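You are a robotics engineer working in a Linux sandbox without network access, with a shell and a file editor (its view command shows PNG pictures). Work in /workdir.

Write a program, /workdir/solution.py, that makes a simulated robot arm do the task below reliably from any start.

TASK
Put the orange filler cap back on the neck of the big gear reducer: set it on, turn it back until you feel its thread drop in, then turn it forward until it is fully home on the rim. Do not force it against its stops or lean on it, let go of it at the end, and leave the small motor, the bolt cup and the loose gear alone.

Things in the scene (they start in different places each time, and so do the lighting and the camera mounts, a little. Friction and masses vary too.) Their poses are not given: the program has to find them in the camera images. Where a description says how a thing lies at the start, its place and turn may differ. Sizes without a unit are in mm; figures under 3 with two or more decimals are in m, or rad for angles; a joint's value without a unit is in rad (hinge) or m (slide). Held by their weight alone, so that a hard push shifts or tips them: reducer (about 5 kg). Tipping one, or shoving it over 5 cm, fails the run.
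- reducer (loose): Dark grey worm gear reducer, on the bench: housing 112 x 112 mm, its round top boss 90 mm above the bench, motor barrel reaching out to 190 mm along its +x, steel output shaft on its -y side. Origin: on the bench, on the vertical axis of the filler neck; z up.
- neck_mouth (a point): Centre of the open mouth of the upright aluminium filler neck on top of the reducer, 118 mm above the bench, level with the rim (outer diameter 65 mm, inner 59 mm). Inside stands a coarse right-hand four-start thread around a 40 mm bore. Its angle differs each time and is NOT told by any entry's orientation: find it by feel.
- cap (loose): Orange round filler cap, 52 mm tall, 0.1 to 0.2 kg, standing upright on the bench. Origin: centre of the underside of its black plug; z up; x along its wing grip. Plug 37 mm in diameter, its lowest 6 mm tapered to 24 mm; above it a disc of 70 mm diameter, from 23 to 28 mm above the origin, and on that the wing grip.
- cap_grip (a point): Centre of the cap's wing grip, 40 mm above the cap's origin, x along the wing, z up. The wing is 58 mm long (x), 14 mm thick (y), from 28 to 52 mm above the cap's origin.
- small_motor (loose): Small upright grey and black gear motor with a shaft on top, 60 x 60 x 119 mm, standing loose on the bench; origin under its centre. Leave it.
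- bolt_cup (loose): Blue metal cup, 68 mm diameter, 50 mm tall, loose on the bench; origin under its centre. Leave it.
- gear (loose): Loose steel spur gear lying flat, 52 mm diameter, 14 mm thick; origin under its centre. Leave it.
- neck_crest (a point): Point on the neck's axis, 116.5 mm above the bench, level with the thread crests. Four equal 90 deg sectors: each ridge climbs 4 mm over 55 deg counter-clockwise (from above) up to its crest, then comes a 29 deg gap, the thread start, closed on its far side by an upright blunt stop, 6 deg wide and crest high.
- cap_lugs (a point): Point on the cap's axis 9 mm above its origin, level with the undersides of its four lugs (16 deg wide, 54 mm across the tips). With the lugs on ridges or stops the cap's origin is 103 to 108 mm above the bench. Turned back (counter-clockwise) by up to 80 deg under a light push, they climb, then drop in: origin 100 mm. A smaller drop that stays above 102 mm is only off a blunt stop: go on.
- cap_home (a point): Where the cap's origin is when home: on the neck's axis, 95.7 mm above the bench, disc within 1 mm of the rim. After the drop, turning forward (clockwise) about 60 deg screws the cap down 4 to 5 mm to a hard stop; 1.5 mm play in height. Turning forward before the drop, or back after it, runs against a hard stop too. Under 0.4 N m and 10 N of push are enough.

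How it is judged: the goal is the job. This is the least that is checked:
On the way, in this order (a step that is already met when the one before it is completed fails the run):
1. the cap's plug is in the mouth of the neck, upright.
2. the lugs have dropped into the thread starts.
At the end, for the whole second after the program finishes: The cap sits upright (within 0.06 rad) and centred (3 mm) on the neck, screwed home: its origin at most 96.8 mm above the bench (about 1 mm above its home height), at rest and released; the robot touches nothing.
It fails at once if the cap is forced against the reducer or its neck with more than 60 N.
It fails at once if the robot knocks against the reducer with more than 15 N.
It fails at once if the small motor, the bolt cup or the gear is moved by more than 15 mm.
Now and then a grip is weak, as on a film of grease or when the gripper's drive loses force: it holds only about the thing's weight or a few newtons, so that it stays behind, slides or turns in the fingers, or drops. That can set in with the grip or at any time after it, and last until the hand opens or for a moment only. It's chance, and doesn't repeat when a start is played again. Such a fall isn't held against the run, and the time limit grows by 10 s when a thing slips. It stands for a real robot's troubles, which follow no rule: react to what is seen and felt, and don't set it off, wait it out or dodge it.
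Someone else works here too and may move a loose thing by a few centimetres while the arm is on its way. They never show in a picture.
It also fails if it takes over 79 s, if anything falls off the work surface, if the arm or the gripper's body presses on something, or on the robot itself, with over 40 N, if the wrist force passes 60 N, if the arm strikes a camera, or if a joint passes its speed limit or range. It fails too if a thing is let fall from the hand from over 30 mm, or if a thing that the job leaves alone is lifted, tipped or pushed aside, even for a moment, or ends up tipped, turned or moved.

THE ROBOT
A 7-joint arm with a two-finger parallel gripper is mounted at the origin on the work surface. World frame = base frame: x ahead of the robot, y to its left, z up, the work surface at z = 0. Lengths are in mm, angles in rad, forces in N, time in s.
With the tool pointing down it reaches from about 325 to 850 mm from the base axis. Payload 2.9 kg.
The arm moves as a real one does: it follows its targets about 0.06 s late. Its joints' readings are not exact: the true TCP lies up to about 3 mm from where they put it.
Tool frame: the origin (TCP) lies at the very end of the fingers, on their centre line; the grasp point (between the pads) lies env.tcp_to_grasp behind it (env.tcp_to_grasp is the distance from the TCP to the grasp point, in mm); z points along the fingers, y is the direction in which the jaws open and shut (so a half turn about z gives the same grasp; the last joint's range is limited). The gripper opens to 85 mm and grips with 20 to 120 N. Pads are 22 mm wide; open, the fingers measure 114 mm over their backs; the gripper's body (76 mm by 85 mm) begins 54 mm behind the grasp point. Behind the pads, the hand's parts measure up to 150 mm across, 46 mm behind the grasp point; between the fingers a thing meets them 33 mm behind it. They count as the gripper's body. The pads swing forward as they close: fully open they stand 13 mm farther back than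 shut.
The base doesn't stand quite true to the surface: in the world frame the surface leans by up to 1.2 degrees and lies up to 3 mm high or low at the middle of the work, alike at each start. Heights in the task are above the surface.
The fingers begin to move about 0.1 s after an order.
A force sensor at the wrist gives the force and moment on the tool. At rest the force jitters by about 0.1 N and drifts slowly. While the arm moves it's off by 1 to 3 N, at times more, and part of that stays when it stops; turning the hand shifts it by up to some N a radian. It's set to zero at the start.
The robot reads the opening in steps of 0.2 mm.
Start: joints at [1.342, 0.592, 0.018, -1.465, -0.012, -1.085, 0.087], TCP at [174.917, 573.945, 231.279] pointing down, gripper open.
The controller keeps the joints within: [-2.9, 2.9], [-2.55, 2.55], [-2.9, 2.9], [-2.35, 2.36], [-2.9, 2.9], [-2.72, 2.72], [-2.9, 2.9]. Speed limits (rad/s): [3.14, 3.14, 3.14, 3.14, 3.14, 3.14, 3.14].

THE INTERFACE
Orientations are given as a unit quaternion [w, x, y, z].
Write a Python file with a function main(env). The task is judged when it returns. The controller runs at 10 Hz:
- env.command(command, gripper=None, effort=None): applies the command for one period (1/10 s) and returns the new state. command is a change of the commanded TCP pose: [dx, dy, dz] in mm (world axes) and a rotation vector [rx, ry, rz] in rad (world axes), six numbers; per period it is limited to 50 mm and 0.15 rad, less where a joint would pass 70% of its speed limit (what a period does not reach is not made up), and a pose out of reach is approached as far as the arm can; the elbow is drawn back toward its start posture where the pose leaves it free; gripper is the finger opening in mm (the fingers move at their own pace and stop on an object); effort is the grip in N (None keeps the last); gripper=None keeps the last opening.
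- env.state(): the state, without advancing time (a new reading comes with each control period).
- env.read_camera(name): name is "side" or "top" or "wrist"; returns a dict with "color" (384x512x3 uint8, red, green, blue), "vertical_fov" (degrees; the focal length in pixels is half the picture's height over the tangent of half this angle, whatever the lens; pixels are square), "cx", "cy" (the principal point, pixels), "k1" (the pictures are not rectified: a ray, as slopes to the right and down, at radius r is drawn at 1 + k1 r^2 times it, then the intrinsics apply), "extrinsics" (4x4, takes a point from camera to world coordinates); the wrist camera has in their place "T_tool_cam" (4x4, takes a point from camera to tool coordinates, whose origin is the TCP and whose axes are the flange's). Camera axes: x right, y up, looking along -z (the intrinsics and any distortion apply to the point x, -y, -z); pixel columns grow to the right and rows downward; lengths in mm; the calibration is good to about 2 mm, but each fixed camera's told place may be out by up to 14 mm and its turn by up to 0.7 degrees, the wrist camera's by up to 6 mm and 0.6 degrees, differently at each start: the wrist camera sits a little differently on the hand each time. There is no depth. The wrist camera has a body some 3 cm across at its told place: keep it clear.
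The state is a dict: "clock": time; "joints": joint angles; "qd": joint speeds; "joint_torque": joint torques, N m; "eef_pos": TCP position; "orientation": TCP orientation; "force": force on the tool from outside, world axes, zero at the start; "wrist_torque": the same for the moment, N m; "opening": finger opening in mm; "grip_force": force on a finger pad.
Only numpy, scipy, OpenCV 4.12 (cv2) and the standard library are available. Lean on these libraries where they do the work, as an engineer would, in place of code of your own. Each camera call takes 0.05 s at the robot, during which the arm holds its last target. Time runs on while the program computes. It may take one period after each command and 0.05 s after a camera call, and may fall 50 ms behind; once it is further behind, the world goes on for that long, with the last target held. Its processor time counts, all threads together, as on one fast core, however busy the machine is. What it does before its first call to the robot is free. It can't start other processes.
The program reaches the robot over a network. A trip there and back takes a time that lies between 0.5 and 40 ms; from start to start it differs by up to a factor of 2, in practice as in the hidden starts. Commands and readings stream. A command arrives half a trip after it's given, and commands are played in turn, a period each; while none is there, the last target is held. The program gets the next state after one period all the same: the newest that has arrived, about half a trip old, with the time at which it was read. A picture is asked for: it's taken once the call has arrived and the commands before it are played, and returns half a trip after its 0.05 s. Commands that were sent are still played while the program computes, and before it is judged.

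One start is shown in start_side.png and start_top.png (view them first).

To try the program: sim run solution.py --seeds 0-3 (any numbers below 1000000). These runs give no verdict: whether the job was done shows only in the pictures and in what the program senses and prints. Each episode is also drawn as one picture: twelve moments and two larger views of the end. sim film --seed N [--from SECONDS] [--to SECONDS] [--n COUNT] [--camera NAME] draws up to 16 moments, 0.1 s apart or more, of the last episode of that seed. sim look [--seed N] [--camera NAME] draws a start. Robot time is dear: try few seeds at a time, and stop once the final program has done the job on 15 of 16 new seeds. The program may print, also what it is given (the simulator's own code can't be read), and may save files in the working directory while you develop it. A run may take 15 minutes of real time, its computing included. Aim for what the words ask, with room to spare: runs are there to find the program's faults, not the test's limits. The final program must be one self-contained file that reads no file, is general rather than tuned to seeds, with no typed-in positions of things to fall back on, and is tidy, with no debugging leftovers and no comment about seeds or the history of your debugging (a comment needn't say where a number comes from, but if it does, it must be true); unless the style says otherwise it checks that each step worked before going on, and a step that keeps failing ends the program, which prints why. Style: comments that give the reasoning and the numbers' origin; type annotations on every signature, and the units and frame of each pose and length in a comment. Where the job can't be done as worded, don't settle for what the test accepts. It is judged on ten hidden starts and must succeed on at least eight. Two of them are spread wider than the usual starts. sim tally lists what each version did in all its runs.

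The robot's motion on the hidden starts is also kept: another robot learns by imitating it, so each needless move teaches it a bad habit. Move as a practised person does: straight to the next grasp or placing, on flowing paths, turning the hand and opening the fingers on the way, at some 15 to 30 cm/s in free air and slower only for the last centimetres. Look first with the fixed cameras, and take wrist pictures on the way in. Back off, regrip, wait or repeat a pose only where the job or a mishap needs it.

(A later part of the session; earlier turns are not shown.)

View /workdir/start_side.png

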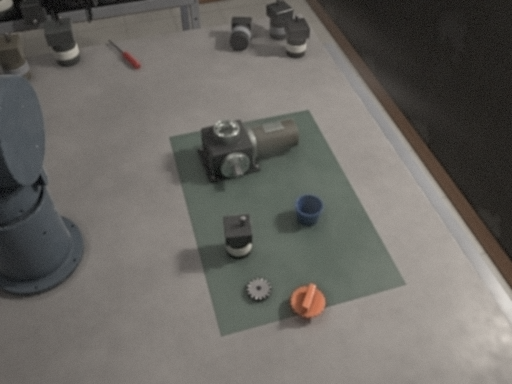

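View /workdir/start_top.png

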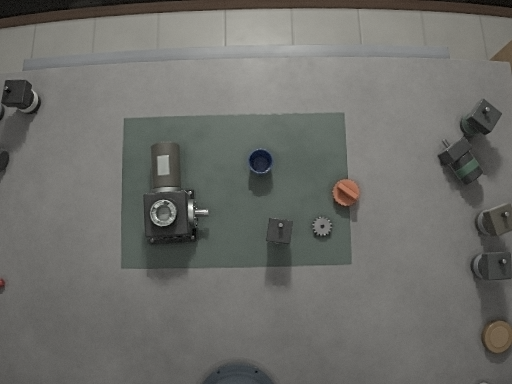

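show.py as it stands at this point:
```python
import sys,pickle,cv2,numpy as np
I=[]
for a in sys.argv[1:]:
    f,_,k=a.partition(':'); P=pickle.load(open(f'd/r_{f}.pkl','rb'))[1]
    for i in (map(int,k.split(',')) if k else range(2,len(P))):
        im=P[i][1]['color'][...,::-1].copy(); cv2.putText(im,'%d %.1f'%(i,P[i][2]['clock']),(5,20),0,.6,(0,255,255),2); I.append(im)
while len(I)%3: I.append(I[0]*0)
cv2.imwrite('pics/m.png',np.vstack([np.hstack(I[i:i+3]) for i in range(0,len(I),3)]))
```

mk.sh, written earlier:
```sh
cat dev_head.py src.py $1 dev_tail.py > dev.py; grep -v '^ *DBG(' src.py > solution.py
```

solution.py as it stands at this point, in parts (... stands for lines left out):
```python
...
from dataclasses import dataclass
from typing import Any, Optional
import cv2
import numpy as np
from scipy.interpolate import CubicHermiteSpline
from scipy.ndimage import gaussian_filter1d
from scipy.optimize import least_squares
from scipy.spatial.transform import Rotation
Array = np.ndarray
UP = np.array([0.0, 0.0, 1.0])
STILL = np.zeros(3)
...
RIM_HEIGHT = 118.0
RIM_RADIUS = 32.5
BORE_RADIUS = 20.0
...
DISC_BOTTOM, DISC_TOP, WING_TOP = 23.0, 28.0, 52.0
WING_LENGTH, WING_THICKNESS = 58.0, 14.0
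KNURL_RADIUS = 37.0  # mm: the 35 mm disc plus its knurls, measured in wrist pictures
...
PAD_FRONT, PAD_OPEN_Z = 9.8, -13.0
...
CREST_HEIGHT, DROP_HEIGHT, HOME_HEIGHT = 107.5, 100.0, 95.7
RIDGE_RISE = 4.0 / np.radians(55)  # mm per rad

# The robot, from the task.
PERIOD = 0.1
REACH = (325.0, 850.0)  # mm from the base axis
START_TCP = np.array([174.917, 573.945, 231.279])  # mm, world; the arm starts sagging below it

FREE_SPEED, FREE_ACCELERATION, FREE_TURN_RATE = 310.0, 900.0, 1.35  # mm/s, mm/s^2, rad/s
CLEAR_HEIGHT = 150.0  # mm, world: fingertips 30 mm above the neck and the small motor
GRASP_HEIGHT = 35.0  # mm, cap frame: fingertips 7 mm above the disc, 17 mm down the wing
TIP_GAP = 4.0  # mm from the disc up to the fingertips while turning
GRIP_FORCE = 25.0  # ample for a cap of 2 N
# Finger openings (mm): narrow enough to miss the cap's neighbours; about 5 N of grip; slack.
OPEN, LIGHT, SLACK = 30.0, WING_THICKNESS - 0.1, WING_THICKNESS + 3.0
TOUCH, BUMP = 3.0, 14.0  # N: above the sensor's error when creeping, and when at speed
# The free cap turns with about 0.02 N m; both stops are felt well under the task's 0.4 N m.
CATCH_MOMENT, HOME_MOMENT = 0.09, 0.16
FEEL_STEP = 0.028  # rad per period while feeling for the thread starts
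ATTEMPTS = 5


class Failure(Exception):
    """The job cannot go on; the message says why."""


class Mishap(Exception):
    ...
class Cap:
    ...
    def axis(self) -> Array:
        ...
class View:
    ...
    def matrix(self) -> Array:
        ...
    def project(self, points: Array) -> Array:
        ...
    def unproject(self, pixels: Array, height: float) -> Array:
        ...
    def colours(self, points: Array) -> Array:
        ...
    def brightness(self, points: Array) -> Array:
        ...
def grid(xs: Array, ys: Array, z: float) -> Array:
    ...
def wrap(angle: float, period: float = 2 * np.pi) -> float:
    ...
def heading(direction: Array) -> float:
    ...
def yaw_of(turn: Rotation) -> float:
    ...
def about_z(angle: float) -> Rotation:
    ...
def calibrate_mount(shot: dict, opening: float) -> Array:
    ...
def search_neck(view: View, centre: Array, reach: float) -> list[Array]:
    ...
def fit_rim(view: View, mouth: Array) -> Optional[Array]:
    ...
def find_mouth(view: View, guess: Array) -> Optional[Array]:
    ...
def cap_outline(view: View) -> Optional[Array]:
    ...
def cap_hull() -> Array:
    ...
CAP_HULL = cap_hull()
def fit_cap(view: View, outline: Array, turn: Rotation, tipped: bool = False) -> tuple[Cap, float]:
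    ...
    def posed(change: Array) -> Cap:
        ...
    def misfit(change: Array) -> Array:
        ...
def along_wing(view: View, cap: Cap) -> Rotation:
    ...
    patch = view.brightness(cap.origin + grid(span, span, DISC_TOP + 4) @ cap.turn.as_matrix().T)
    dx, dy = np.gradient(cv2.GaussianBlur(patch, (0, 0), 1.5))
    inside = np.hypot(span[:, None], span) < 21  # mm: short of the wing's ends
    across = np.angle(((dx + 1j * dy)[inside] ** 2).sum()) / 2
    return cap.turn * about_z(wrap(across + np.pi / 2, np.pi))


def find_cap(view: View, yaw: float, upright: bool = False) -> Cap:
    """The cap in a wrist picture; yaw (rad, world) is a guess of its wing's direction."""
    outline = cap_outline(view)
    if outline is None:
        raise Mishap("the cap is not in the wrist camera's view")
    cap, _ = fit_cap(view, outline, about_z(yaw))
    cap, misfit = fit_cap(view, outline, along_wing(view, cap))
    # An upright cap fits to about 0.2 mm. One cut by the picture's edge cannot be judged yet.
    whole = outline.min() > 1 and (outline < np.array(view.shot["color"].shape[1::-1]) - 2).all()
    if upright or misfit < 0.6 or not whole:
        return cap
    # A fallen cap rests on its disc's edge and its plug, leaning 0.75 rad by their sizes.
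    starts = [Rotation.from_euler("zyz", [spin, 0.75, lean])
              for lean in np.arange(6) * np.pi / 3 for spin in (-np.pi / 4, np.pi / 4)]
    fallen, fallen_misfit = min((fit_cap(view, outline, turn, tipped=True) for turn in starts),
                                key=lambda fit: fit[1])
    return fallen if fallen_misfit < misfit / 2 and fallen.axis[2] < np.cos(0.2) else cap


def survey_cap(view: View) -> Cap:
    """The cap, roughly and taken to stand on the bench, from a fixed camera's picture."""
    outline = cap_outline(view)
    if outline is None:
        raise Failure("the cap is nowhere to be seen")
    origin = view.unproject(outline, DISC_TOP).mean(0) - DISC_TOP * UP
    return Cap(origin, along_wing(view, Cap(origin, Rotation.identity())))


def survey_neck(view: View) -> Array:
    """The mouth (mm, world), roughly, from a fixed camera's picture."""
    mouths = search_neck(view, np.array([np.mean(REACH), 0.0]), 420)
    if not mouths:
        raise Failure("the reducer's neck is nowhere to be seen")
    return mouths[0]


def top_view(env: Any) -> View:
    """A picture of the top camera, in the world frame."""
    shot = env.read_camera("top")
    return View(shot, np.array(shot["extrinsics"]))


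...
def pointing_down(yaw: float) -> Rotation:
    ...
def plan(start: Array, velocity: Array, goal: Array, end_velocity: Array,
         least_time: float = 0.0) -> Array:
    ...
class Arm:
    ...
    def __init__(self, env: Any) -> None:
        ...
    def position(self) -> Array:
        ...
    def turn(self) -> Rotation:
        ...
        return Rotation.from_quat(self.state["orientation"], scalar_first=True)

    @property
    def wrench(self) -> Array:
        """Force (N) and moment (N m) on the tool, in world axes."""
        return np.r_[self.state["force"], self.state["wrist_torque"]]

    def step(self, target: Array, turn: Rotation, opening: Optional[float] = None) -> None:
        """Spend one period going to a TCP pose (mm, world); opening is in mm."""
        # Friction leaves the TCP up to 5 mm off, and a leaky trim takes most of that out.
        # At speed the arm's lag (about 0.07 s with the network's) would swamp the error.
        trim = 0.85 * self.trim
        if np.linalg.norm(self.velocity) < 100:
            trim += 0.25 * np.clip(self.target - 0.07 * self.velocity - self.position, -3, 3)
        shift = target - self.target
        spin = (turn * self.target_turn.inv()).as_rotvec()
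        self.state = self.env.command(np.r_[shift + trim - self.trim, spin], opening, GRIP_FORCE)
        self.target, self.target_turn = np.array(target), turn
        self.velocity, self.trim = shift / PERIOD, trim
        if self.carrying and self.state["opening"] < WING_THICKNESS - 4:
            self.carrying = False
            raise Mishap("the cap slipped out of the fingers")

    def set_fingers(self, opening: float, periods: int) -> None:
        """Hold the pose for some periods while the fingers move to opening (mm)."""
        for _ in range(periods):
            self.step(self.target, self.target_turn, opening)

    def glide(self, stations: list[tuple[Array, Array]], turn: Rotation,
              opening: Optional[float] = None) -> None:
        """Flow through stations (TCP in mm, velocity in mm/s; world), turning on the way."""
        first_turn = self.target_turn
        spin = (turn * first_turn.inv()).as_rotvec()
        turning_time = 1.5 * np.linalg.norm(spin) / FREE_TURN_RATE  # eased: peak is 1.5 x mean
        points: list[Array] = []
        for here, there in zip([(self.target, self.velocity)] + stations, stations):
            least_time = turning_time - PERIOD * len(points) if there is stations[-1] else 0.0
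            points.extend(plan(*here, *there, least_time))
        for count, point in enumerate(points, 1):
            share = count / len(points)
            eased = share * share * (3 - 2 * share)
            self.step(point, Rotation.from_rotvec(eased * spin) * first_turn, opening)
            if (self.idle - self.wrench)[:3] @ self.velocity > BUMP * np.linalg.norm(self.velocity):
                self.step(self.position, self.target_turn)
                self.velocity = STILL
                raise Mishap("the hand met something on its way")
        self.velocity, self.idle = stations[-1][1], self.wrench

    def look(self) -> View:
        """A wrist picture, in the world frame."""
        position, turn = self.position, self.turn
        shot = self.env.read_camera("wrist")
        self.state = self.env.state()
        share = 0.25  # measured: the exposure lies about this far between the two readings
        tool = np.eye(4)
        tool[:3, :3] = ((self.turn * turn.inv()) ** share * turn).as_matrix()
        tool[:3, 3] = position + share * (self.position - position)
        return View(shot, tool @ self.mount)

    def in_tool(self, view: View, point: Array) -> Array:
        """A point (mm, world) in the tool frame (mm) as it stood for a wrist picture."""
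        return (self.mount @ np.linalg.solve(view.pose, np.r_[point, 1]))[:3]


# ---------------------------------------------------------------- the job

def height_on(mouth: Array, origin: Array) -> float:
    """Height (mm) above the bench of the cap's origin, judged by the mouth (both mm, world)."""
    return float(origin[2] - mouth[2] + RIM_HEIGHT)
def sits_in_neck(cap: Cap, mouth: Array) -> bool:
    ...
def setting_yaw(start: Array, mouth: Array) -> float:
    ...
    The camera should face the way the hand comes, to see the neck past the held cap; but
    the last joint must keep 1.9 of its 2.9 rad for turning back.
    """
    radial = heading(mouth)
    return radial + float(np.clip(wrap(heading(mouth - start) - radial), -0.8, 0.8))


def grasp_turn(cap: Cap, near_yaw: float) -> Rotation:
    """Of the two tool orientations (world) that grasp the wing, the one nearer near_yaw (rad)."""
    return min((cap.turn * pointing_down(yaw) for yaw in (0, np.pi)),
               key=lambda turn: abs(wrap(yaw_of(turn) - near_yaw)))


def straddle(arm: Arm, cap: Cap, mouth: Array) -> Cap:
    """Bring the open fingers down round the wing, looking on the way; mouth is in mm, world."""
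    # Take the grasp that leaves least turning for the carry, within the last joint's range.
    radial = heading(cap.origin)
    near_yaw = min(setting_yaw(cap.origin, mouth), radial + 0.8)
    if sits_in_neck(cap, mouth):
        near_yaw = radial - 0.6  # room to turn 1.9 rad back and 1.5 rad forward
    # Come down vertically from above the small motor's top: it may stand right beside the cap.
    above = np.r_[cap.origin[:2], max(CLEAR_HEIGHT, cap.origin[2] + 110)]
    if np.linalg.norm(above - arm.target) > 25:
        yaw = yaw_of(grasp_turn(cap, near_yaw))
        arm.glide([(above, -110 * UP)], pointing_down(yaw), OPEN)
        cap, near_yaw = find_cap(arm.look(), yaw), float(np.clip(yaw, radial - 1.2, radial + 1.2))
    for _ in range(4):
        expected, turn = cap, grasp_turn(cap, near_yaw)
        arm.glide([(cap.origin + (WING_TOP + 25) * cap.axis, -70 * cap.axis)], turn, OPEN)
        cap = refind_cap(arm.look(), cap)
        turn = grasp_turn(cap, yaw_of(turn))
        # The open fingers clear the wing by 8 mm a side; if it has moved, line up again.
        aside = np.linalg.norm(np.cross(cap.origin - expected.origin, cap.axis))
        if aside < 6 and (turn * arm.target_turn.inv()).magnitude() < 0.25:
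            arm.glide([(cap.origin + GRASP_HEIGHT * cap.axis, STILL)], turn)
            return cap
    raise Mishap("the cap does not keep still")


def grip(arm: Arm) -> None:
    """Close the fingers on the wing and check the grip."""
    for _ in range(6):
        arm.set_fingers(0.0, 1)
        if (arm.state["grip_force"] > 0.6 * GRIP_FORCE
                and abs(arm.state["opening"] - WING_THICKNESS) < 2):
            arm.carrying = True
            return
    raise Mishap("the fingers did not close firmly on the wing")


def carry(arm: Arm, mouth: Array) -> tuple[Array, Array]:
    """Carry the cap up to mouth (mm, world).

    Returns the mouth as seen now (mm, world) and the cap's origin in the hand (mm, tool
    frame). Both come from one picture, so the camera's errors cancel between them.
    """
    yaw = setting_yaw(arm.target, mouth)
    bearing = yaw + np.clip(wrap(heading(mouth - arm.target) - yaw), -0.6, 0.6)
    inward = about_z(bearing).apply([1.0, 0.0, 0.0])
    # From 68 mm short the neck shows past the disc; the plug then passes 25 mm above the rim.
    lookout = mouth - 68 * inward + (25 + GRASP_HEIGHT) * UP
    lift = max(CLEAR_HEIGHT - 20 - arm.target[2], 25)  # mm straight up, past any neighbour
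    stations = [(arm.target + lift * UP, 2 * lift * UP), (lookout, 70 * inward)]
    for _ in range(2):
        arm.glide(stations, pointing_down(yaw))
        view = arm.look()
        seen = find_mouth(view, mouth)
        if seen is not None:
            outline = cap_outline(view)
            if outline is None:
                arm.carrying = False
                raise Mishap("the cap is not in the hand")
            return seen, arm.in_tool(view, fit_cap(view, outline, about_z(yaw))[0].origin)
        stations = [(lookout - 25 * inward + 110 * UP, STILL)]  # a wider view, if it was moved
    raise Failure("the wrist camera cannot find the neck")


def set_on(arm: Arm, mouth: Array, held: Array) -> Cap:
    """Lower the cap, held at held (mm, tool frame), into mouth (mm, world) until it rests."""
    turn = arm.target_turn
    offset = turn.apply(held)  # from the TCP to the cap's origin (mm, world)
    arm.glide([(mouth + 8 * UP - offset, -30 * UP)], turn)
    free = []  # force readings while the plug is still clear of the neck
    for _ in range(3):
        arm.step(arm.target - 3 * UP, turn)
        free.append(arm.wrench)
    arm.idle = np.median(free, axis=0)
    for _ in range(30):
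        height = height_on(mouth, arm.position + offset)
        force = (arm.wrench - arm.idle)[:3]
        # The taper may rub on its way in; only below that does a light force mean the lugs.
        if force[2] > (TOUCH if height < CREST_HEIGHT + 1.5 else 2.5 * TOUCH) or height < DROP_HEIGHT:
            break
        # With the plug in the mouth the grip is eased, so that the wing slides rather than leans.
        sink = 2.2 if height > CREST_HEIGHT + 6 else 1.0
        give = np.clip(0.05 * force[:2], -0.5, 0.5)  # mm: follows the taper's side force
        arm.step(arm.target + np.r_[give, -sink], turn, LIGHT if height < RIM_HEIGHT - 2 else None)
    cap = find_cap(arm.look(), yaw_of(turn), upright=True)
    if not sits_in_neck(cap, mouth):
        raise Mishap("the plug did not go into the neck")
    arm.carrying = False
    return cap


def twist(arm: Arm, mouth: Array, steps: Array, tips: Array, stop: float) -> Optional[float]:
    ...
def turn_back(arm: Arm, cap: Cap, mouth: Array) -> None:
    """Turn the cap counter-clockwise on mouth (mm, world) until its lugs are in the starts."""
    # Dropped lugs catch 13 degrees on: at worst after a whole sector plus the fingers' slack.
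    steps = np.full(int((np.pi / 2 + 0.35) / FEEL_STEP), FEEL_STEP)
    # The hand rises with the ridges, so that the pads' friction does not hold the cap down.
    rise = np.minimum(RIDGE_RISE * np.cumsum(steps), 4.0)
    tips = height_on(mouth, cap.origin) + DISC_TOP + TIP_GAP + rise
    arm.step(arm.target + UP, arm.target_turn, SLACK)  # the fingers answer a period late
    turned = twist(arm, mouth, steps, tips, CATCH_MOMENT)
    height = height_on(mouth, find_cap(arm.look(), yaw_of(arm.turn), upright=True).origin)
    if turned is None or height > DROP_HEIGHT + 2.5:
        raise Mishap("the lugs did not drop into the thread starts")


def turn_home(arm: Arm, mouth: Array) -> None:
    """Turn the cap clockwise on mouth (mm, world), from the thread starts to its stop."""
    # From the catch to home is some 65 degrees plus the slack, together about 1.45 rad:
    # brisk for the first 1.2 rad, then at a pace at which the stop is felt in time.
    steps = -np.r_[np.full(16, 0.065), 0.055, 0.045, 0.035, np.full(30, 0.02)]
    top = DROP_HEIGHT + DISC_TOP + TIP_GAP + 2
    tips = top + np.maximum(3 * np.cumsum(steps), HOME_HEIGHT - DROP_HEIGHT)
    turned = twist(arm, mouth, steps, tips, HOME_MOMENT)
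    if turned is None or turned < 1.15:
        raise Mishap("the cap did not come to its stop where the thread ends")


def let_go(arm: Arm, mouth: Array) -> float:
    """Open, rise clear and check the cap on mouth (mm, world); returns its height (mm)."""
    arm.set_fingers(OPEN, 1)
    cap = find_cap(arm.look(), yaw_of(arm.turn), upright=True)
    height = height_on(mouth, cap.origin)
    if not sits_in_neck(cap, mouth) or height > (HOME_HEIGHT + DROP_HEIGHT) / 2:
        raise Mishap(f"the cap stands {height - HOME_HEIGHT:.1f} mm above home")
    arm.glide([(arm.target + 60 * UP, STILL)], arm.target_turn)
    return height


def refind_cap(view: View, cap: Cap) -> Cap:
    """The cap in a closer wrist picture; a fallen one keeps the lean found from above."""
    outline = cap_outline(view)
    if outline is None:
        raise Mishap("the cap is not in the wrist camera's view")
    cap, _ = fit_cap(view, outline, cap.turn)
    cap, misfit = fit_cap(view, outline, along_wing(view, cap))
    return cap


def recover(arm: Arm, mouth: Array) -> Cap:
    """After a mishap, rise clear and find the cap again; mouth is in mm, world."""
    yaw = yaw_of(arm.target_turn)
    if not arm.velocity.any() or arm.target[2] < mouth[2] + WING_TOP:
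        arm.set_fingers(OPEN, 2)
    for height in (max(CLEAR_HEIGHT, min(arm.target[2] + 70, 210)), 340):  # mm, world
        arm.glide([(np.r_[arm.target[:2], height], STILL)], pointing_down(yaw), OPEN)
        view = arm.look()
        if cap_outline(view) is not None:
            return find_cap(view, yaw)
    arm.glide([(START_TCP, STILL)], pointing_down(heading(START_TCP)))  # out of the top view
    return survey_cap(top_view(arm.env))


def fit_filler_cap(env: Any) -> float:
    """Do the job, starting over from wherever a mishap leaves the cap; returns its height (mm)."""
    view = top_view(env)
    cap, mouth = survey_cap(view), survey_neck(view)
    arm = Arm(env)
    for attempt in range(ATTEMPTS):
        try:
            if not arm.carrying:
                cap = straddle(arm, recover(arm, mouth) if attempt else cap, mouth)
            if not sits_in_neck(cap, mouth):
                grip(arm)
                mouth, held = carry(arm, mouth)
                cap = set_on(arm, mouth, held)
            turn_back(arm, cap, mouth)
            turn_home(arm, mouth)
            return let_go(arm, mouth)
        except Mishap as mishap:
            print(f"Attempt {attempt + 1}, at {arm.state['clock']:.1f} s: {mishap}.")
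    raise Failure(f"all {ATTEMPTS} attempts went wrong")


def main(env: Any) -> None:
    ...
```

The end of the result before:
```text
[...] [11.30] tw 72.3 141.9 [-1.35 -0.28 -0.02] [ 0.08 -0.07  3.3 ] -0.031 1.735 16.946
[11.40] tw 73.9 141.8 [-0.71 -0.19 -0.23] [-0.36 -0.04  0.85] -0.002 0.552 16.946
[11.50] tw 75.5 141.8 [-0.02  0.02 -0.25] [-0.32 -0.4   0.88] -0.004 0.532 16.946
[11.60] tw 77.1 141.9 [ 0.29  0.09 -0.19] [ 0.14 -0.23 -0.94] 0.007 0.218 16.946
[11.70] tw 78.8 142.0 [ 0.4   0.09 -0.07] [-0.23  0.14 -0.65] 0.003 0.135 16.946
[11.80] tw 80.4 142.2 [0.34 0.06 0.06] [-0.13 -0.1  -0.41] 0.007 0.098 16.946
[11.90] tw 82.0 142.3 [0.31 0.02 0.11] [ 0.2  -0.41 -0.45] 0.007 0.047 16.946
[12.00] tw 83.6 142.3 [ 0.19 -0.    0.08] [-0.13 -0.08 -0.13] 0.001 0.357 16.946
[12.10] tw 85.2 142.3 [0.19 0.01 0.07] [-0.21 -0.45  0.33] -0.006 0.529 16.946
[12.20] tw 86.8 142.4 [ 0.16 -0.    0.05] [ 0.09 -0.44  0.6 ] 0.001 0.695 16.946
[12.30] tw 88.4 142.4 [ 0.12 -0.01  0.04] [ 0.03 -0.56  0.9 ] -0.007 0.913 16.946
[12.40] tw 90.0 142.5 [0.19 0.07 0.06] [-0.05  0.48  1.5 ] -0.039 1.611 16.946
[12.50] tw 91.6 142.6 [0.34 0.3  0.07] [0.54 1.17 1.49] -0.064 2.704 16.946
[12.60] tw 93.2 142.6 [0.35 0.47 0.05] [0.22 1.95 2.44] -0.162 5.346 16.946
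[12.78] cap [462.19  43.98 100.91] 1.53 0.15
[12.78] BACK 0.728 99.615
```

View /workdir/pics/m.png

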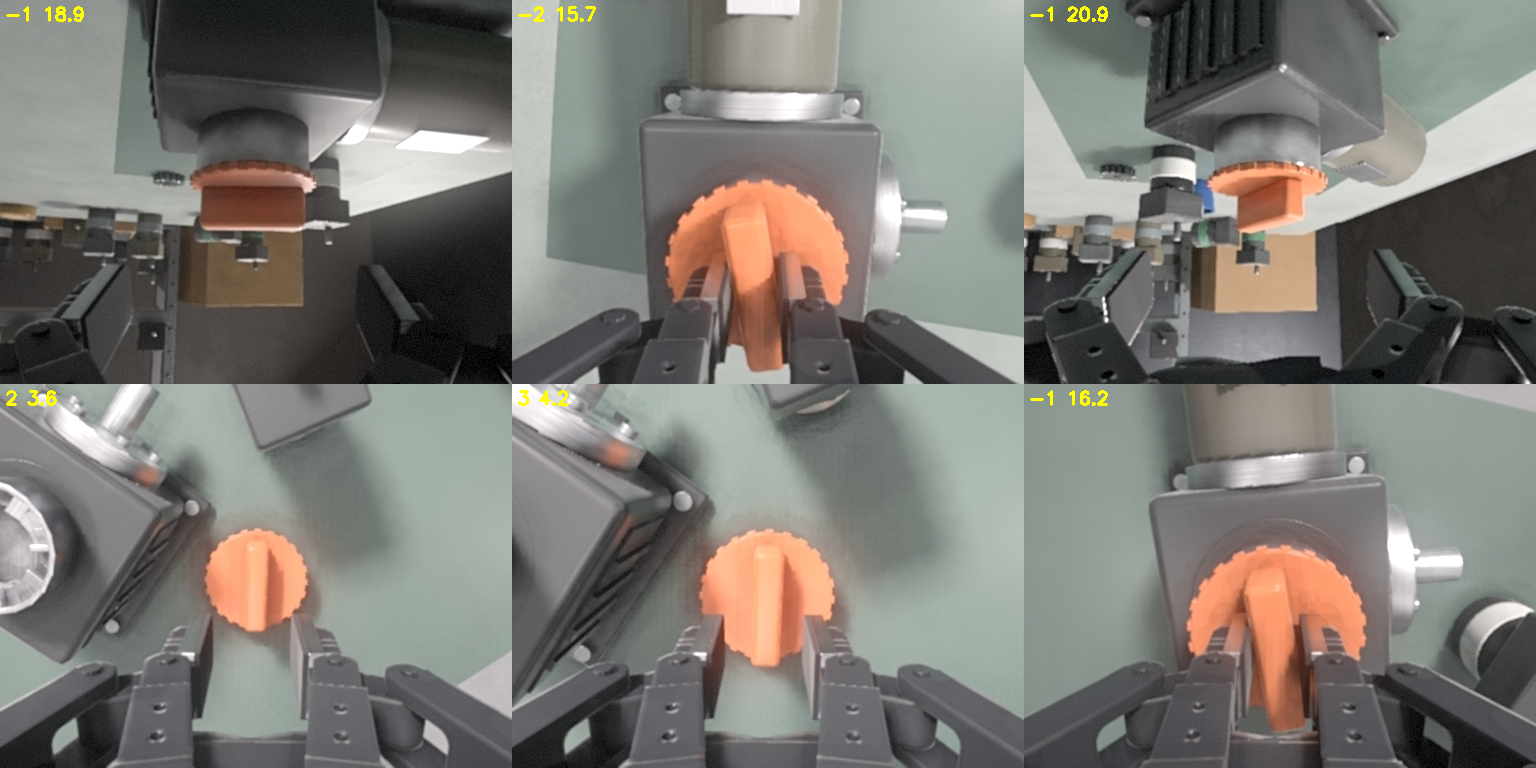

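```bash
cd /workdir; python3 - <<'E'
s=open('src.py').read()
def R(a,b):
    global s
    assert a in s,a; s=s.replace(a,b)
R("GRASP_HEIGHT = 35.0  # mm, cap frame: fingertips 7 mm above the disc, 17 mm down the wing","GRASP_HEIGHT = 38.0  # mm, cap frame: fingertips 10 mm above the disc, 14 mm down the wing")
R("TOUCH, BUMP = 3.0","TOUCH, BUMP = 2.0"); R("2.5 * TOUCH","3.5 * TOUCH")
R("sink = 2.2 if height > CREST_HEIGHT + 6 else 1.0","sink = 2.2 if height > CREST_HEIGHT + 6 else 0.8")
R("    arm.step(arm.target + UP, arm.target_turn, SLACK)  # the fingers answer a period late\n","    arm.step(arm.target + 2 * UP, arm.target_turn, SLACK)  # stop bearing on it before turning\n")
R("TIP_GAP = 4.0","TIP_GAP = 5.0")
R("np.cumsum(steps), 4.0)","np.cumsum(steps), 3.0)"); R("TIP_GAP + 2\n","TIP_GAP + 1\n")
R("height > DROP_HEIGHT + 2.5","height > DROP_HEIGHT + HEIGHT_TOLERANCE")
R("height > (HOME_HEIGHT + DROP_HEIGHT) / 2","height > HOME_HEIGHT + HEIGHT_TOLERANCE")
R("ATTEMPTS = 5","HEIGHT_TOLERANCE = 3.2  # mm: pictures give the cap's height to 2; its states lie over 4 apart\nATTEMPTS = 5")
R('''    if not arm.velocity.any() or arm.target[2] < mouth[2] + WING_TOP:
''','''    if abs(arm.state["opening"] - WING_THICKNESS) < 4:  # the wing may still be between the pads
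''')
i=s.index('    """Close the fingers on the wing'); j=s.index('    raise Mishap("the fingers did not close')
s=s[:i]+'''    """Close the fingers on the wing, and once more if the grip is weak."""
    for opening in [0.0] * 5 + [OPEN] * 2 + [0.0] * 5:
        arm.set_fingers(opening, 1)
        firm = opening == 0 and arm.state["grip_force"] > 0.6 * GRIP_FORCE
        if firm and abs(arm.state["opening"] - WING_THICKNESS) < 2:
            arm.carrying = True
            return
'''+s[j:]
open('src.py','w').write(s)
E
cat > hook.py <<'E'
_H={'t':None}
def HOOK(s,c,g,e):
    st=s.state()
    if _H['t'] is None and st['grip_force']>15: _H['t']=len(s.log)
    if _H['t'] is not None:
        k=len(s.log)-_H['t']-DELAY
        if k in (0,1): g=15.5
        if k==2 and g is None: g=0
    return c,g,e
E
for p in "0 40" "4 11" "9 19" "14 31"; do set -- $p; (cat hook.py; echo "DELAY=$1") > h.py; sh mk.sh h.py; sim run dev.py --seeds $2; done
```

```text
seed 40: ran (20.43 s)
  peaks (forces smoothed over 0.04 s; joint_speed as a share of its limit): {'wrist_N': 8.16, 'joint_speed': 0.33}
  printed:
    [4.02] cap [576.16 -89.24  -0.57] 2.039 0.187
    [4.59] recap [576.65 -89.17  -0.17] 2.064 0.118
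    [7.27] rim [537.   167.34 120.73] 90 89
    [8.27] held [-2.7   1.55 52.73] [-0.29  0.18 -1.55  0.02  0.02  0.  ]
    [9.14] cap [536.86 167.2  110.05] 0.997 0.152
    [14.82] cap [537.53 167.1  101.95] 2.616 0.147
    [14.82] BACK 1.512 99.219
    [18.23] HOME 1.455
    [18.41] cap [537.5  166.56  97.7 ] 1.116 0.092
    The cap is home: its origin is seen 95.0 mm above the bench.
    log /workdir/d/r_217511966.pkl {'set': array([1.34, 2.  , 0.  ]), 'tw': array([3.61, 5.92, 0.25]), 'h': 106.2}
seed 40 drawn, picture: /workdir/pics/film_23_40.png
1 run
seed 11: ran (20.87 s)
  peaks (forces smoothed over 0.04 s; joint_speed as a share of its limit): {'wrist_N': 9.94, 'joint_speed': 0.32}
  printed:
    [4.03] cap [701.24 -19.17   2.13] 2.354 0.326
    [4.60] recap [700.83 -19.71   0.74] 2.294 0.294
    Attempt 1, at 6.2 s: the cap slipped out of the fingers.
    [6.78] cap [699.92 -20.75   2.93] 2.076 0.288
    [7.45] cap [699.56 -20.65   1.24] 2.067 0.277
    [8.03] recap [699.44 -20.77   0.66] 2.044 0.259
    [11.12] rim [443.78  39.69 118.06] 90 89
    [12.12] held [-0.41  0.27 36.89] [-0.01  0.41 -0.94  0.02  0.   -0.  ]
    [13.10] cap [444.16  39.99 107.88] 0.817 0.184
    [15.28] cap [443.59  38.81 100.36] 1.35 0.165
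    [15.28] BACK 0.532 100.293
    [18.68] HOME 1.455
    [18.85] cap [444.16  39.34  96.45] 0.014 0.113
    The cap is home: its origin is seen 96.4 mm above the bench.
    log /workdir/d/r_217548807.pkl {'set': array([1.3 , 6.85, 0.  ]), 'tw': array([1.97, 6.29, 0.31]), 'h': 106.5}
seed 11 drawn, picture: /workdir/pics/film_24_11.png
1 run
seed 19: ran (27.11 s, 0.26 s of it while the program computed)
  peaks (forces smoothed over 0.04 s; joint_speed as a share of its limit): {'wrist_N': 29.84, 'joint_speed': 0.73}
  printed:
    [4.51] cap [ 647.4  -178.66   -0.29] 0.329 0.164
    [5.18] recap [ 646.68 -178.31   -0.81] 0.336 0.176
    Attempt 1, at 7.3 s: the cap slipped out of the fingers.
    [8.57] cap [ 671.09 -204.32 -104.44] 0.519 1.85
    [8.71] fallen [ 657.1  -149.22    5.94] [ 1.53  0.74 -1.03] 0.246 [ 0.   -0.    0.01]
    [9.58] cap [ 659.64 -171.88  -90.92] 0.523 1.123
    [9.70] fallen [ 657.1  -147.39    7.19] [ 1.57  0.77 -1.05] 0.199 [-0.   -0.    0.03]
    [10.68] recap [ 652.67 -144.62    4.52] 0.555 0.262
    [13.76] rim [602.98 188.89 121.35] 79 73
    [14.66] held [-3.52 -3.71 32.1 ] [-0.1   0.04 -1.68  0.1   0.16  0.  ]
    [15.23] cap [608.58 199.56 118.72] 1.186 0.449
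    Attempt 2, at 15.2 s: the plug did not go into the neck.
    [17.21] rim [603.84 185.   122.64] 90 89
    [18.21] held [-2.63 -3.42 30.36] [ 0.24 -0.1  -1.54  0.16 -0.11  0.  ]
    [18.98] cap [602.29 191.65 114.85] -0.426 0.461
    Attempt 3, at 19.0 s: the plug did not go into the neck.
    [21.07] rim [602.77 188.72 120.31] 90 90
    [22.07] held [-2.88 -3.47 31.53] [ 0.23 -0.39 -1.28  0.11  0.14  0.  ]
    [22.64] cap [609.33 198.83 117.67] 1.156 0.473
    Attempt 4, at 22.6 s: the plug did not go into the neck.
    [24.22] rim [603.02 188.36 120.52] 90 90
    [25.22] held [-3.04 -3.6  31.43] [ 0.07  0.09 -1.6   0.12  0.18 -0.  ]
    [25.80] cap [608.04 197.65 117.65] 1.176 0.478
    Attempt 5, at 25.8 s: the plug did not go into the neck.
    Stopped: all 5 attempts went wrong.
    log /workdir/d/r_217603321.pkl {'set': array([ 4.66, 18.37,  0.  ]), 'tw': [0, 0, 0], 'h': 113.5}
seed 19 drawn, picture: /workdir/pics/film_25_19.png
1 run
seed 31: ran (24.63 s, 1.04 s of it while the program computed)
  peaks (forces smoothed over 0.04 s; joint_speed as a share of its limit): {'wrist_N': 9.32, 'joint_speed': 0.72}; upsets: ['cap was moved 18 mm at 4.3 s']
  printed:
    [5.15] cap [ 584.09 -327.87   -1.24] -0.603 0.149
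    [5.83] recap [ 584.67 -327.19   -1.94] -0.604 0.158
    Attempt 1, at 8.4 s: the cap slipped out of the fingers.
    [10.96] cap [ 328.1  -261.14 -154.67] 1.676 2.765
    [11.12] fallen [ 419.66 -233.17    1.14] [-2.79  0.84  2.42] 0.641 [ 0.   -0.   -0.11]
    [12.60] cap [ 398.5  -209.44    5.5 ] -0.715 2.671
    [12.75] fallen [ 420.14 -226.55    4.31] [-3.08  0.8   2.42] 0.602 [-0.  0.  0.]
    Attempt 2, at 13.9 s: the cap is not in the wrist camera's view.
    [14.99] cap [ 399.76 -208.91   14.3 ] -0.854 1.993
    [15.07] fallen [ 417.22 -226.55    2.25] [-3.1   0.76  2.41] 0.231 [-0.   -0.    0.05]
    [15.94] cap [ 400.5  -209.23   15.74] -0.626 2.52
    [16.04] fallen [ 416.76 -225.9     0.69] [0.03 0.77 2.42] 0.333 [-0.   -0.    0.03]
    Attempt 3, at 17.0 s: the cap is not in the wrist camera's view.
    [18.08] cap [ 400.48 -209.08   15.42] -0.859 2.063
    [18.21] fallen [ 417.7  -226.72    1.91] [0.04 0.76 2.41] 0.232 [0.   0.   0.06]
    [19.07] cap [ 401.38 -209.75   17.9 ] -0.547 2.572
    [19.15] fallen [ 417.1  -226.36    1.35] [0.01 0.78 2.42] 0.356 [0.   0.   0.08]
    Attempt 4, at 20.1 s: the cap is not in the wrist camera's view.
    [21.19] cap [ 400.07 -208.98   15.94] -0.876 2.185
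    [21.32] fallen [ 417.03 -226.52    2.18] [0.02 0.76 2.41] 0.229 [ 0.   -0.    0.09]
    [22.18] cap [ 401.04 -209.57   16.89] -0.588 2.663
    [22.35] fallen [ 416.68 -226.26    0.95] [-0.02  0.78  2.42] 0.416 [-0.    0.    0.11]
    Attempt 5, at 23.3 s: the cap is not in the wrist camera's view.
    Stopped: all 5 attempts went wrong.
    log /workdir/d/r_217643841.pkl {'set': [0, 0, 0], 'tw': [0, 0, 0]}
seed 31 drawn, picture: /workdir/pics/film_26_31.png
1 run
```

```bash
cd /workdir; python3 show.py 217603321:4,5,6,7,8,9 217643841:4,5,6,7,8,9
```

View /workdir/pics/m.png

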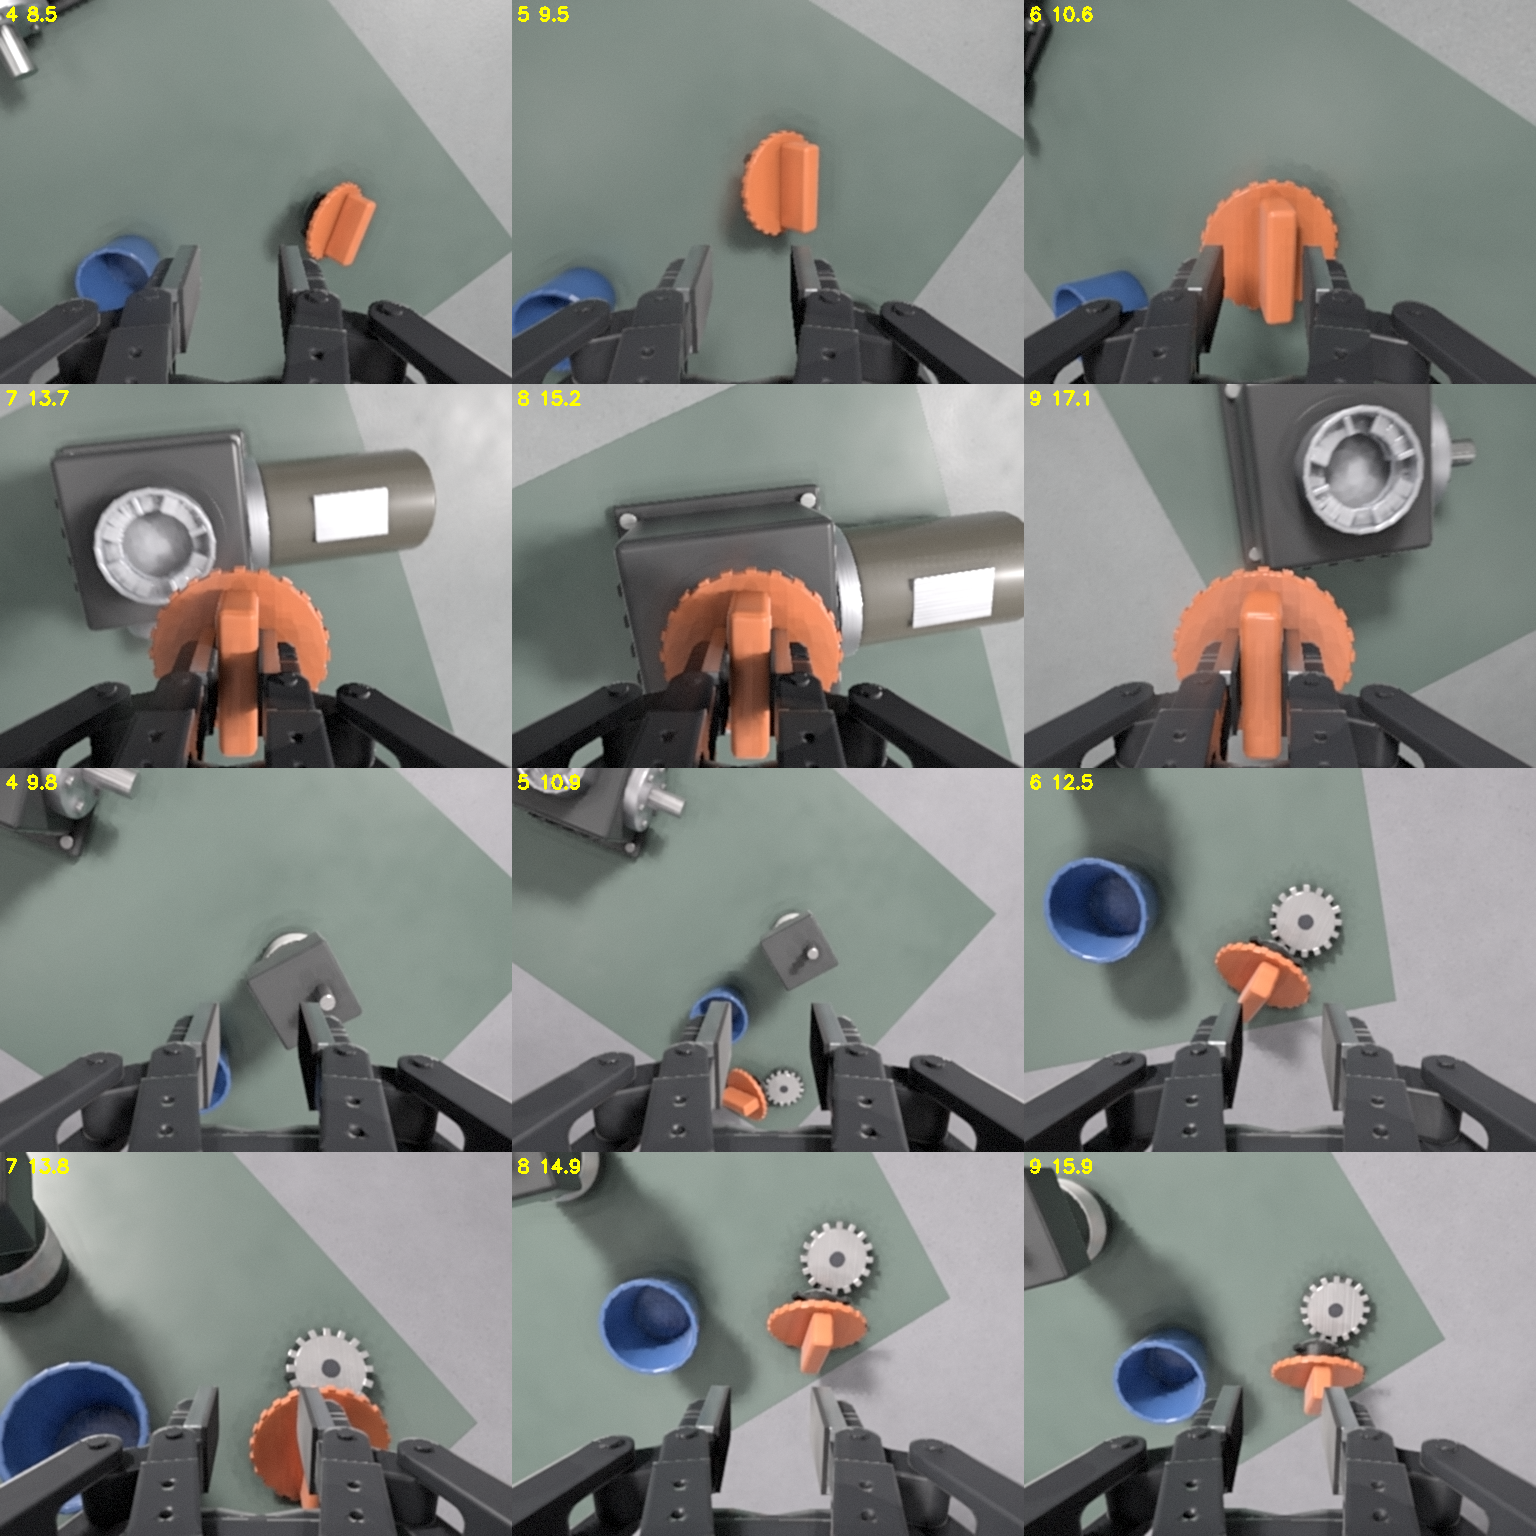

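```bash
cd /workdir; python3 - <<'E'
s=open('src.py').read()
def R(a,b):
    global s
    assert a in s,a; s=s.replace(a,b)
def B(a,b,new):
    global s
    i=s.index(a); j=s.index(b,i); s=s[:i]+new+s[j:]
B("def refind_cap","def recover","")
B("def find_cap","def survey_neck",'''def plausible(cap: Cap, misfit: float) -> bool:
    """Whether a fit can be trusted: a true one has a misfit (mm) near 0.2 and is not sunk."""
    return misfit < 0.65 and cap.origin[2] > -12


def track_cap(view: View, turn: Rotation) -> Optional[Cap]:
    """The cap in a wrist picture, given its rough orientation (world); None if none fits."""
    outline = cap_outline(view)
    if outline is None:
        return None
    cap, _ = fit_cap(view, outline, turn)
    cap, misfit = fit_cap(view, outline, along_wing(view, cap))
    DBG("cap", cap.origin, yaw_of(cap.turn), misfit)
    return cap if plausible(cap, misfit) else None


def find_cap(view: View) -> Optional[Cap]:
    """The cap, upright or fallen, in a wrist picture from above; None if none fits."""
    upright, outline = track_cap(view, about_z(heading(view.pose[:3, 1]))), cap_outline(view)
    if upright or outline is None:
        return upright
    # A fallen cap rests on its disc's edge and its plug, leaning 0.75 rad by their sizes.
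    starts = [Rotation.from_euler("zyz", [spin, 0.75, lean])
              for lean in np.arange(6) * np.pi / 3 for spin in (0, np.pi / 2)]
    cap, misfit = min((fit_cap(view, outline, turn, tipped=True) for turn in starts),
                      key=lambda fit: fit[1])
    DBG("fallen", cap.origin, cap.turn.as_euler("zyz"), misfit)
    return cap if plausible(cap, misfit) and 0.3 < cap.axis[2] < 0.98 else None


def survey_cap(view: View) -> Optional[Cap]:
    """The cap, roughly and taken to stand on the bench; None if it is not in the picture."""
    outline = cap_outline(view)
    if outline is None:
        return None
    origin = view.unproject(outline, DISC_TOP).mean(0) - DISC_TOP * UP
    return Cap(origin, along_wing(view, Cap(origin, Rotation.identity())))


''')
B("def top_view","# -----",'''def fixed_view(env: Any, name: str) -> View:
    """A fixed camera's picture, in the world frame."""
    shot = env.read_camera(name)
    return View(shot, np.array(shot["extrinsics"]))


''')
B("    def glide","    def look",'''    def glide(self, stations: list[tuple[Array, Array]], turn: Rotation,
              opening: Optional[float] = None) -> None:
        """Flow through stations (TCP in mm, velocity in mm/s; world), turning on the way."""
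        for _ in range(3):
            self.stream(stations, turn, opening)
            lean = np.linalg.norm(self.turn.apply(UP) - turn.apply(UP))
            if np.linalg.norm(self.shortfall) < 12 and lean < 0.03:
                self.velocity, self.idle = stations[-1][1], self.wrench
                return
            # The controller drops what it cannot follow, so go on from where the arm really is.
            DBG("RESYNC", self.shortfall, lean)
            self.hold(3)
            self.target, self.target_turn = self.position - self.trim, self.turn
            stations = [(stations[-1][0], STILL)]
        raise Failure("the arm cannot reach where it has to go")

    def stream(self, stations: list[tuple[Array, Array]], turn: Rotation,
               opening: Optional[float]) -> None:
        """Play one planned motion of glide, stopping if the hand meets something."""
        first_turn = self.target_turn
        spin = (turn * first_turn.inv()).as_rotvec()
        turning_time = 1.5 * np.linalg.norm(spin / TURN_RATES)  # eased: the peak is 1.5 x mean
        points: list[Array] = []
        for here, there in zip([(self.target, self.velocity)] + stations, stations):
            least_time = turning_time - PERIOD * len(points) if there is stations[-1] else 0.0
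            points.extend(plan(*here, *there, least_time))
        for count, point in enumerate(points, 1):
            share = count / len(points)
            eased = share * share * (3 - 2 * share)
            self.step(point, Rotation.from_rotvec(eased * spin) * first_turn, opening)
            if (self.idle - self.wrench)[:3] @ self.velocity > BUMP * np.linalg.norm(self.velocity):
                self.step(self.position, self.target_turn)
                self.velocity = STILL
                raise Mishap("the hand met something on its way")

''')
R('''FREE_SPEED, FREE_ACCELERATION, FREE_TURN_RATE = 310.0, 900.0, 1.35  # mm/s, mm/s^2, rad/s
''','''LAG = 0.07  # s by which readings trail the target: the task's 0.06 and some for the network
FREE_SPEED, FREE_ACCELERATION = 310.0, 900.0  # mm/s, mm/s^2
TURN_RATES = np.array([0.65, 0.65, 1.35])  # rad/s about world axes; tilting spins the wrist fast
''')
R('''        # At speed the arm's lag (about 0.07 s with the network's) would swamp the error.''','''        # At speed the uncertain lag would swamp that error.''')
R("np.clip(self.target - 0.07 * self.velocity - self.position, -3, 3)","np.clip(self.shortfall, -3, 3)")
R('''    def step(self''','''    @property
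    def shortfall(self) -> Array:
        """From the TCP to where it should be by now (mm, world)."""
        return self.target - LAG * self.velocity - self.position

    def step(self''')
B("    def set_fingers","        for _",'''    def hold(self, periods: int, opening: Optional[float] = None) -> None:
        """Keep the pose for some periods while the fingers move to opening (mm)."""
''')
R("arm.set_fingers(opening, 1)","arm.hold(1, opening)"); R("arm.set_fingers(OPEN, 1)","arm.hold(1, OPEN)")
B("def grasp_turn","def grip",'''def grasp_turn(cap: Cap, near_yaw: float) -> Rotation:
    """Of the two tool orientations (world) that grasp the wing, the one nearer near_yaw (rad)."""
    radial = heading(cap.origin)  # the last joint is at zero with the tool's x this way
    near_yaw = radial + np.clip(wrap(near_yaw - radial), -1.1, 1.1)
    return min((cap.turn * pointing_down(yaw) for yaw in (0, np.pi)),
               key=lambda turn: abs(wrap(yaw_of(turn) - near_yaw)))


def come_over(arm: Arm, cap: Cap, mouth: Array) -> Cap:
    """Fly over the roughly known cap and see how it lies; mouth is in mm, world."""
    # Take the grasp that leaves least turning for the carry, or on the neck room to turn back.
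    near_yaw = min(setting_yaw(cap.origin, mouth), heading(cap.origin) + 0.8)
    if sits_in_neck(cap, mouth):
        near_yaw = heading(mouth) - 0.8
    for _ in range(3):
        # Arrive going down, above the small motor's top: it may stand right beside the cap.
        above = np.r_[cap.origin[:2], max(CLEAR_HEIGHT, cap.origin[2] + 120)]
        arm.glide([(above, -110 * UP)], pointing_down(yaw_of(grasp_turn(cap, near_yaw))), OPEN)
        view = arm.look()
        if found := find_cap(view):
            return found
        cap = survey_cap(view)
        if cap is None:
            raise Mishap("the cap is not where it was seen")
    raise Failure("the cap lies in no way in which its wing can be grasped")


def straddle(arm: Arm, cap: Cap) -> Cap:
    """Bring the open fingers down round the wing, with a last look 25 mm above it."""
    for _ in range(3):
        expected = cap.origin
        arm.glide([(cap.origin + (WING_TOP + 25) * cap.axis, -70 * cap.axis)],
                  grasp_turn(cap, yaw_of(arm.target_turn)), OPEN)
        cap = track_cap(arm.look(), cap.turn)
        if cap is None:
            break
        # The open fingers clear the wing by 8 mm a side; if it has moved, line up again.
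        turn = grasp_turn(cap, yaw_of(arm.target_turn))
        aside = np.linalg.norm(np.cross(cap.origin - expected, cap.axis))
        if aside < 6 and (turn * arm.target_turn.inv()).magnitude() < 0.25:
            arm.glide([(cap.origin + GRASP_HEIGHT * cap.axis, STILL)], turn)
            return cap
    raise Mishap("the cap moved from under the hand")


def cap_in_fingers(arm: Arm, view: View) -> Cap:
    """The upright cap between the fingers, from a wrist picture."""
    cap = track_cap(view, about_z(yaw_of(arm.turn)))
    if cap is None:
        raise Mishap("the cap is not seen upright between the fingers")
    return cap


''')
B("            outline = cap_outline(view)\n            if outline is None:\n                arm.carr","        stations = [(lookout - 25","            return seen, arm.in_tool(view, cap_in_fingers(arm, view).origin)\n")
R("find_cap(arm.look(), yaw_of(turn), upright=True)","cap_in_fingers(arm, arm.look())")
R("find_cap(arm.look(), yaw_of(arm.turn), upright=True)","cap_in_fingers(arm, arm.look())")
R("    yaw = setting_yaw(arm.target, mouth)\n","    over_neck = np.hypot(*(mouth - arm.target)[:2]) < RIM_RADIUS  # backing off to try again\n    yaw = yaw_of(arm.target_turn) if over_neck else setting_yaw(arm.target, mouth)\n")
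B("def recover","            if not sits_in",'''def recover(arm: Arm) -> Cap:
    """After a mishap, rise clear and find the cap again."""
    if abs(arm.state["opening"] - WING_THICKNESS) < 4:  # the wing may still be between the pads
        arm.hold(2, OPEN)
    # Coast to a stop high enough for a wide view; a falling cap comes to rest meanwhile.
    height = np.clip(arm.target[2] + 90, CLEAR_HEIGHT + 40, CLEAR_HEIGHT + 100)  # mm, world
    arm.glide([(np.r_[(arm.target + 0.15 * arm.velocity)[:2], height], STILL)],
              pointing_down(yaw_of(arm.target_turn)), OPEN)
    view = arm.look()
    cap = find_cap(view) or survey_cap(view) or survey_cap(fixed_view(arm.env, "side"))
    if cap is None:
        arm.glide([(START_TCP, STILL)], pointing_down(heading(START_TCP)))  # out of the top view
        cap = survey_cap(fixed_view(arm.env, "top"))
    if cap is None:
        raise Failure("the cap is lost from sight")
    return cap


def put_back(arm: Arm, place: Array) -> None:
    """Stand a badly held cap on the bench at place (mm, world), to be grasped afresh."""
    arm.glide([(arm.target + 35 * UP, 60 * UP), (np.r_[place[:2], CLEAR_HEIGHT + 10], -110 * UP),
               (place + (WING_TOP + 6) * UP, -20 * UP)], arm.target_turn, 0.0)
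    while arm.target[2] > place[2] + DISC_TOP and (arm.wrench - arm.idle)[2] < 2 * TOUCH:
        arm.step(arm.target - 1.5 * UP, arm.target_turn, LIGHT)
    arm.carrying = False


def fit_filler_cap(env: Any) -> float:
    """Do the job, starting over from wherever a mishap leaves the cap; returns its height (mm)."""
    view = fixed_view(env, "top")
    cap, mouth = survey_cap(view) or survey_cap(fixed_view(env, "side")), survey_neck(view)
    if cap is None:
        raise Failure("the cap is nowhere to be seen")
    arm = Arm(env)
    gripped_in = 0  # the attempt in which the cap was last picked up
    for attempt in range(ATTEMPTS):
        try:
            if arm.carrying and attempt - gripped_in >= 2:
                put_back(arm, cap.origin)
            if not arm.carrying:
                cap = straddle(arm, come_over(arm, recover(arm) if attempt else cap, mouth))
                gripped_in = attempt
            seated = cap
''')
R("                cap = set_on(arm, mouth, held)\n            turn_back(arm, cap, mouth)","                seated = set_on(arm, mouth, held)\n            turn_back(arm, seated, mouth)")
open('src.py','w').write(s)
E
for p in "9 19" "14 31" "17 13"; do set -- $p; (cat hook.py; echo "DELAY=$1") > h.py; sh mk.sh h.py; sim run dev.py --seeds $2; done
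```

```text
seed 19: stopped at 12.82 s: the force at the wrist passed 60 N (12.82 s, 0.31 s of it while the program computed)
  peaks (forces smoothed over 0.04 s; joint_speed as a share of its limit): {'wrist_N': 60.04, 'joint_speed': 0.73}
  printed:
    [4.56] cap [ 647.4  -178.65   -0.27] 0.329 0.165
    [5.23] cap [ 646.68 -178.3    -0.77] 0.335 0.155
    Attempt 1, at 7.3 s: the cap slipped out of the fingers.
    [8.42] cap [ 672.   -219.8  -117.04] 0.486 2.068
    [8.56] fallen [ 657.3  -149.32    6.44] [ 1.54  0.74 -1.06] 0.229
    [9.63] cap [ 658.57 -171.98  -90.33] 0.492 1.135
    [9.75] fallen [ 657.4  -147.48    7.41] [ 1.57  0.77 -1.08] 0.228
    [11.55] RESYNC [ 4.53 -6.07  7.89] 0.059
    [12.32] cap [ 654.87 -144.87    8.34] 0.51 0.145
    log /workdir/d/r_218043301.pkl {'set': [0, 0, 0], 'tw': [0, 0, 0]}
seed 19 drawn, picture: /workdir/pics/film_27_19.png
1 run
seed 31: ran (25.55 s)
  peaks (forces smoothed over 0.04 s; joint_speed as a share of its limit): {'wrist_N': 9.33, 'joint_speed': 0.24}; upsets: ['cap was moved 18 mm at 4.3 s']
  printed:
    [5.10] cap [ 584.12 -327.85   -0.96] -0.604 0.127
    [5.78] cap [ 584.67 -327.19   -1.78] -0.603 0.145
    Attempt 1, at 8.4 s: the cap slipped out of the fingers.
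    [11.08] cap [ 514.31 -230.35    0.65] 0.721 0.125
    [11.65] cap [ 513.76 -230.54   -0.18] 0.71 0.117
    [14.82] rim [614.09 145.14 119.99] 90 90
    [14.82] cap [609.02  80.96 143.07] 0.984 0.215
    [15.72] held [-1.12 -0.27 39.68] [-0.    0.33 -1.55  0.03 -0.    0.  ]
    [16.69] cap [613.15 144.85 108.49] 1.039 0.198
    [19.96] cap [613.88 144.36 101.95] 1.926 0.125
    [19.96] BACK 0.84 99.955
    [23.36] HOME 1.455
    [23.53] cap [613.06 144.35  98.57] 0.44 0.113
    The cap is home: its origin is seen 96.6 mm above the bench.
    log /workdir/d/r_218083599.pkl {'set': array([ 1.92, 10.27,  0.  ]), 'tw': array([3.74, 7.16, 0.27]), 'h': 104.5}
seed 31 drawn, picture: /workdir/pics/film_28_31.png
1 run
seed 13: ran (21.72 s, 0.22 s of it while the program computed)
  peaks (forces smoothed over 0.04 s; joint_speed as a share of its limit): {'wrist_N': 4.86, 'joint_speed': 0.73}; upsets: ['cap was moved 32 mm at 2.5 s']
  printed:
    [3.50] cap [512.95 -21.76   0.64] 2.208 0.276
    [4.28] cap [513.14 -21.37   0.38] 2.251 0.197
    [6.84] rim [499.25 178.53 119.58] 88 85
    [6.84] cap [512.79 117.26 143.15] 1.188 0.118
    Attempt 1, at 7.2 s: the cap slipped out of the fingers.
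    [9.55] cap [530.96 -24.77 -16.95] 2.517 1.378
    [9.66] fallen [544.55 -33.54   8.35] [-0.    0.79  2.51] 0.266
    Attempt 2, at 11.8 s: the cap moved from under the hand.
    [13.80] cap [530.76 -24.39  -4.94] 2.457 1.322
    [13.91] fallen [544.52 -34.3    8.18] [-0.01  0.83  2.52] 0.233
    [17.41] RESYNC [105.82 -76.07 -18.08] 0.144
    [18.71] RESYNC [137.29 -97.84 -28.53] 0.233
    [20.11] RESYNC [141.56 -92.78 -25.58] 0.234
    Stopped: the arm cannot reach where it has to go.
    log /workdir/d/r_218120480.pkl {'set': [0, 0, 0], 'tw': [0, 0, 0]}
seed 13 drawn, picture: /workdir/pics/film_29_13.png
1 run
```

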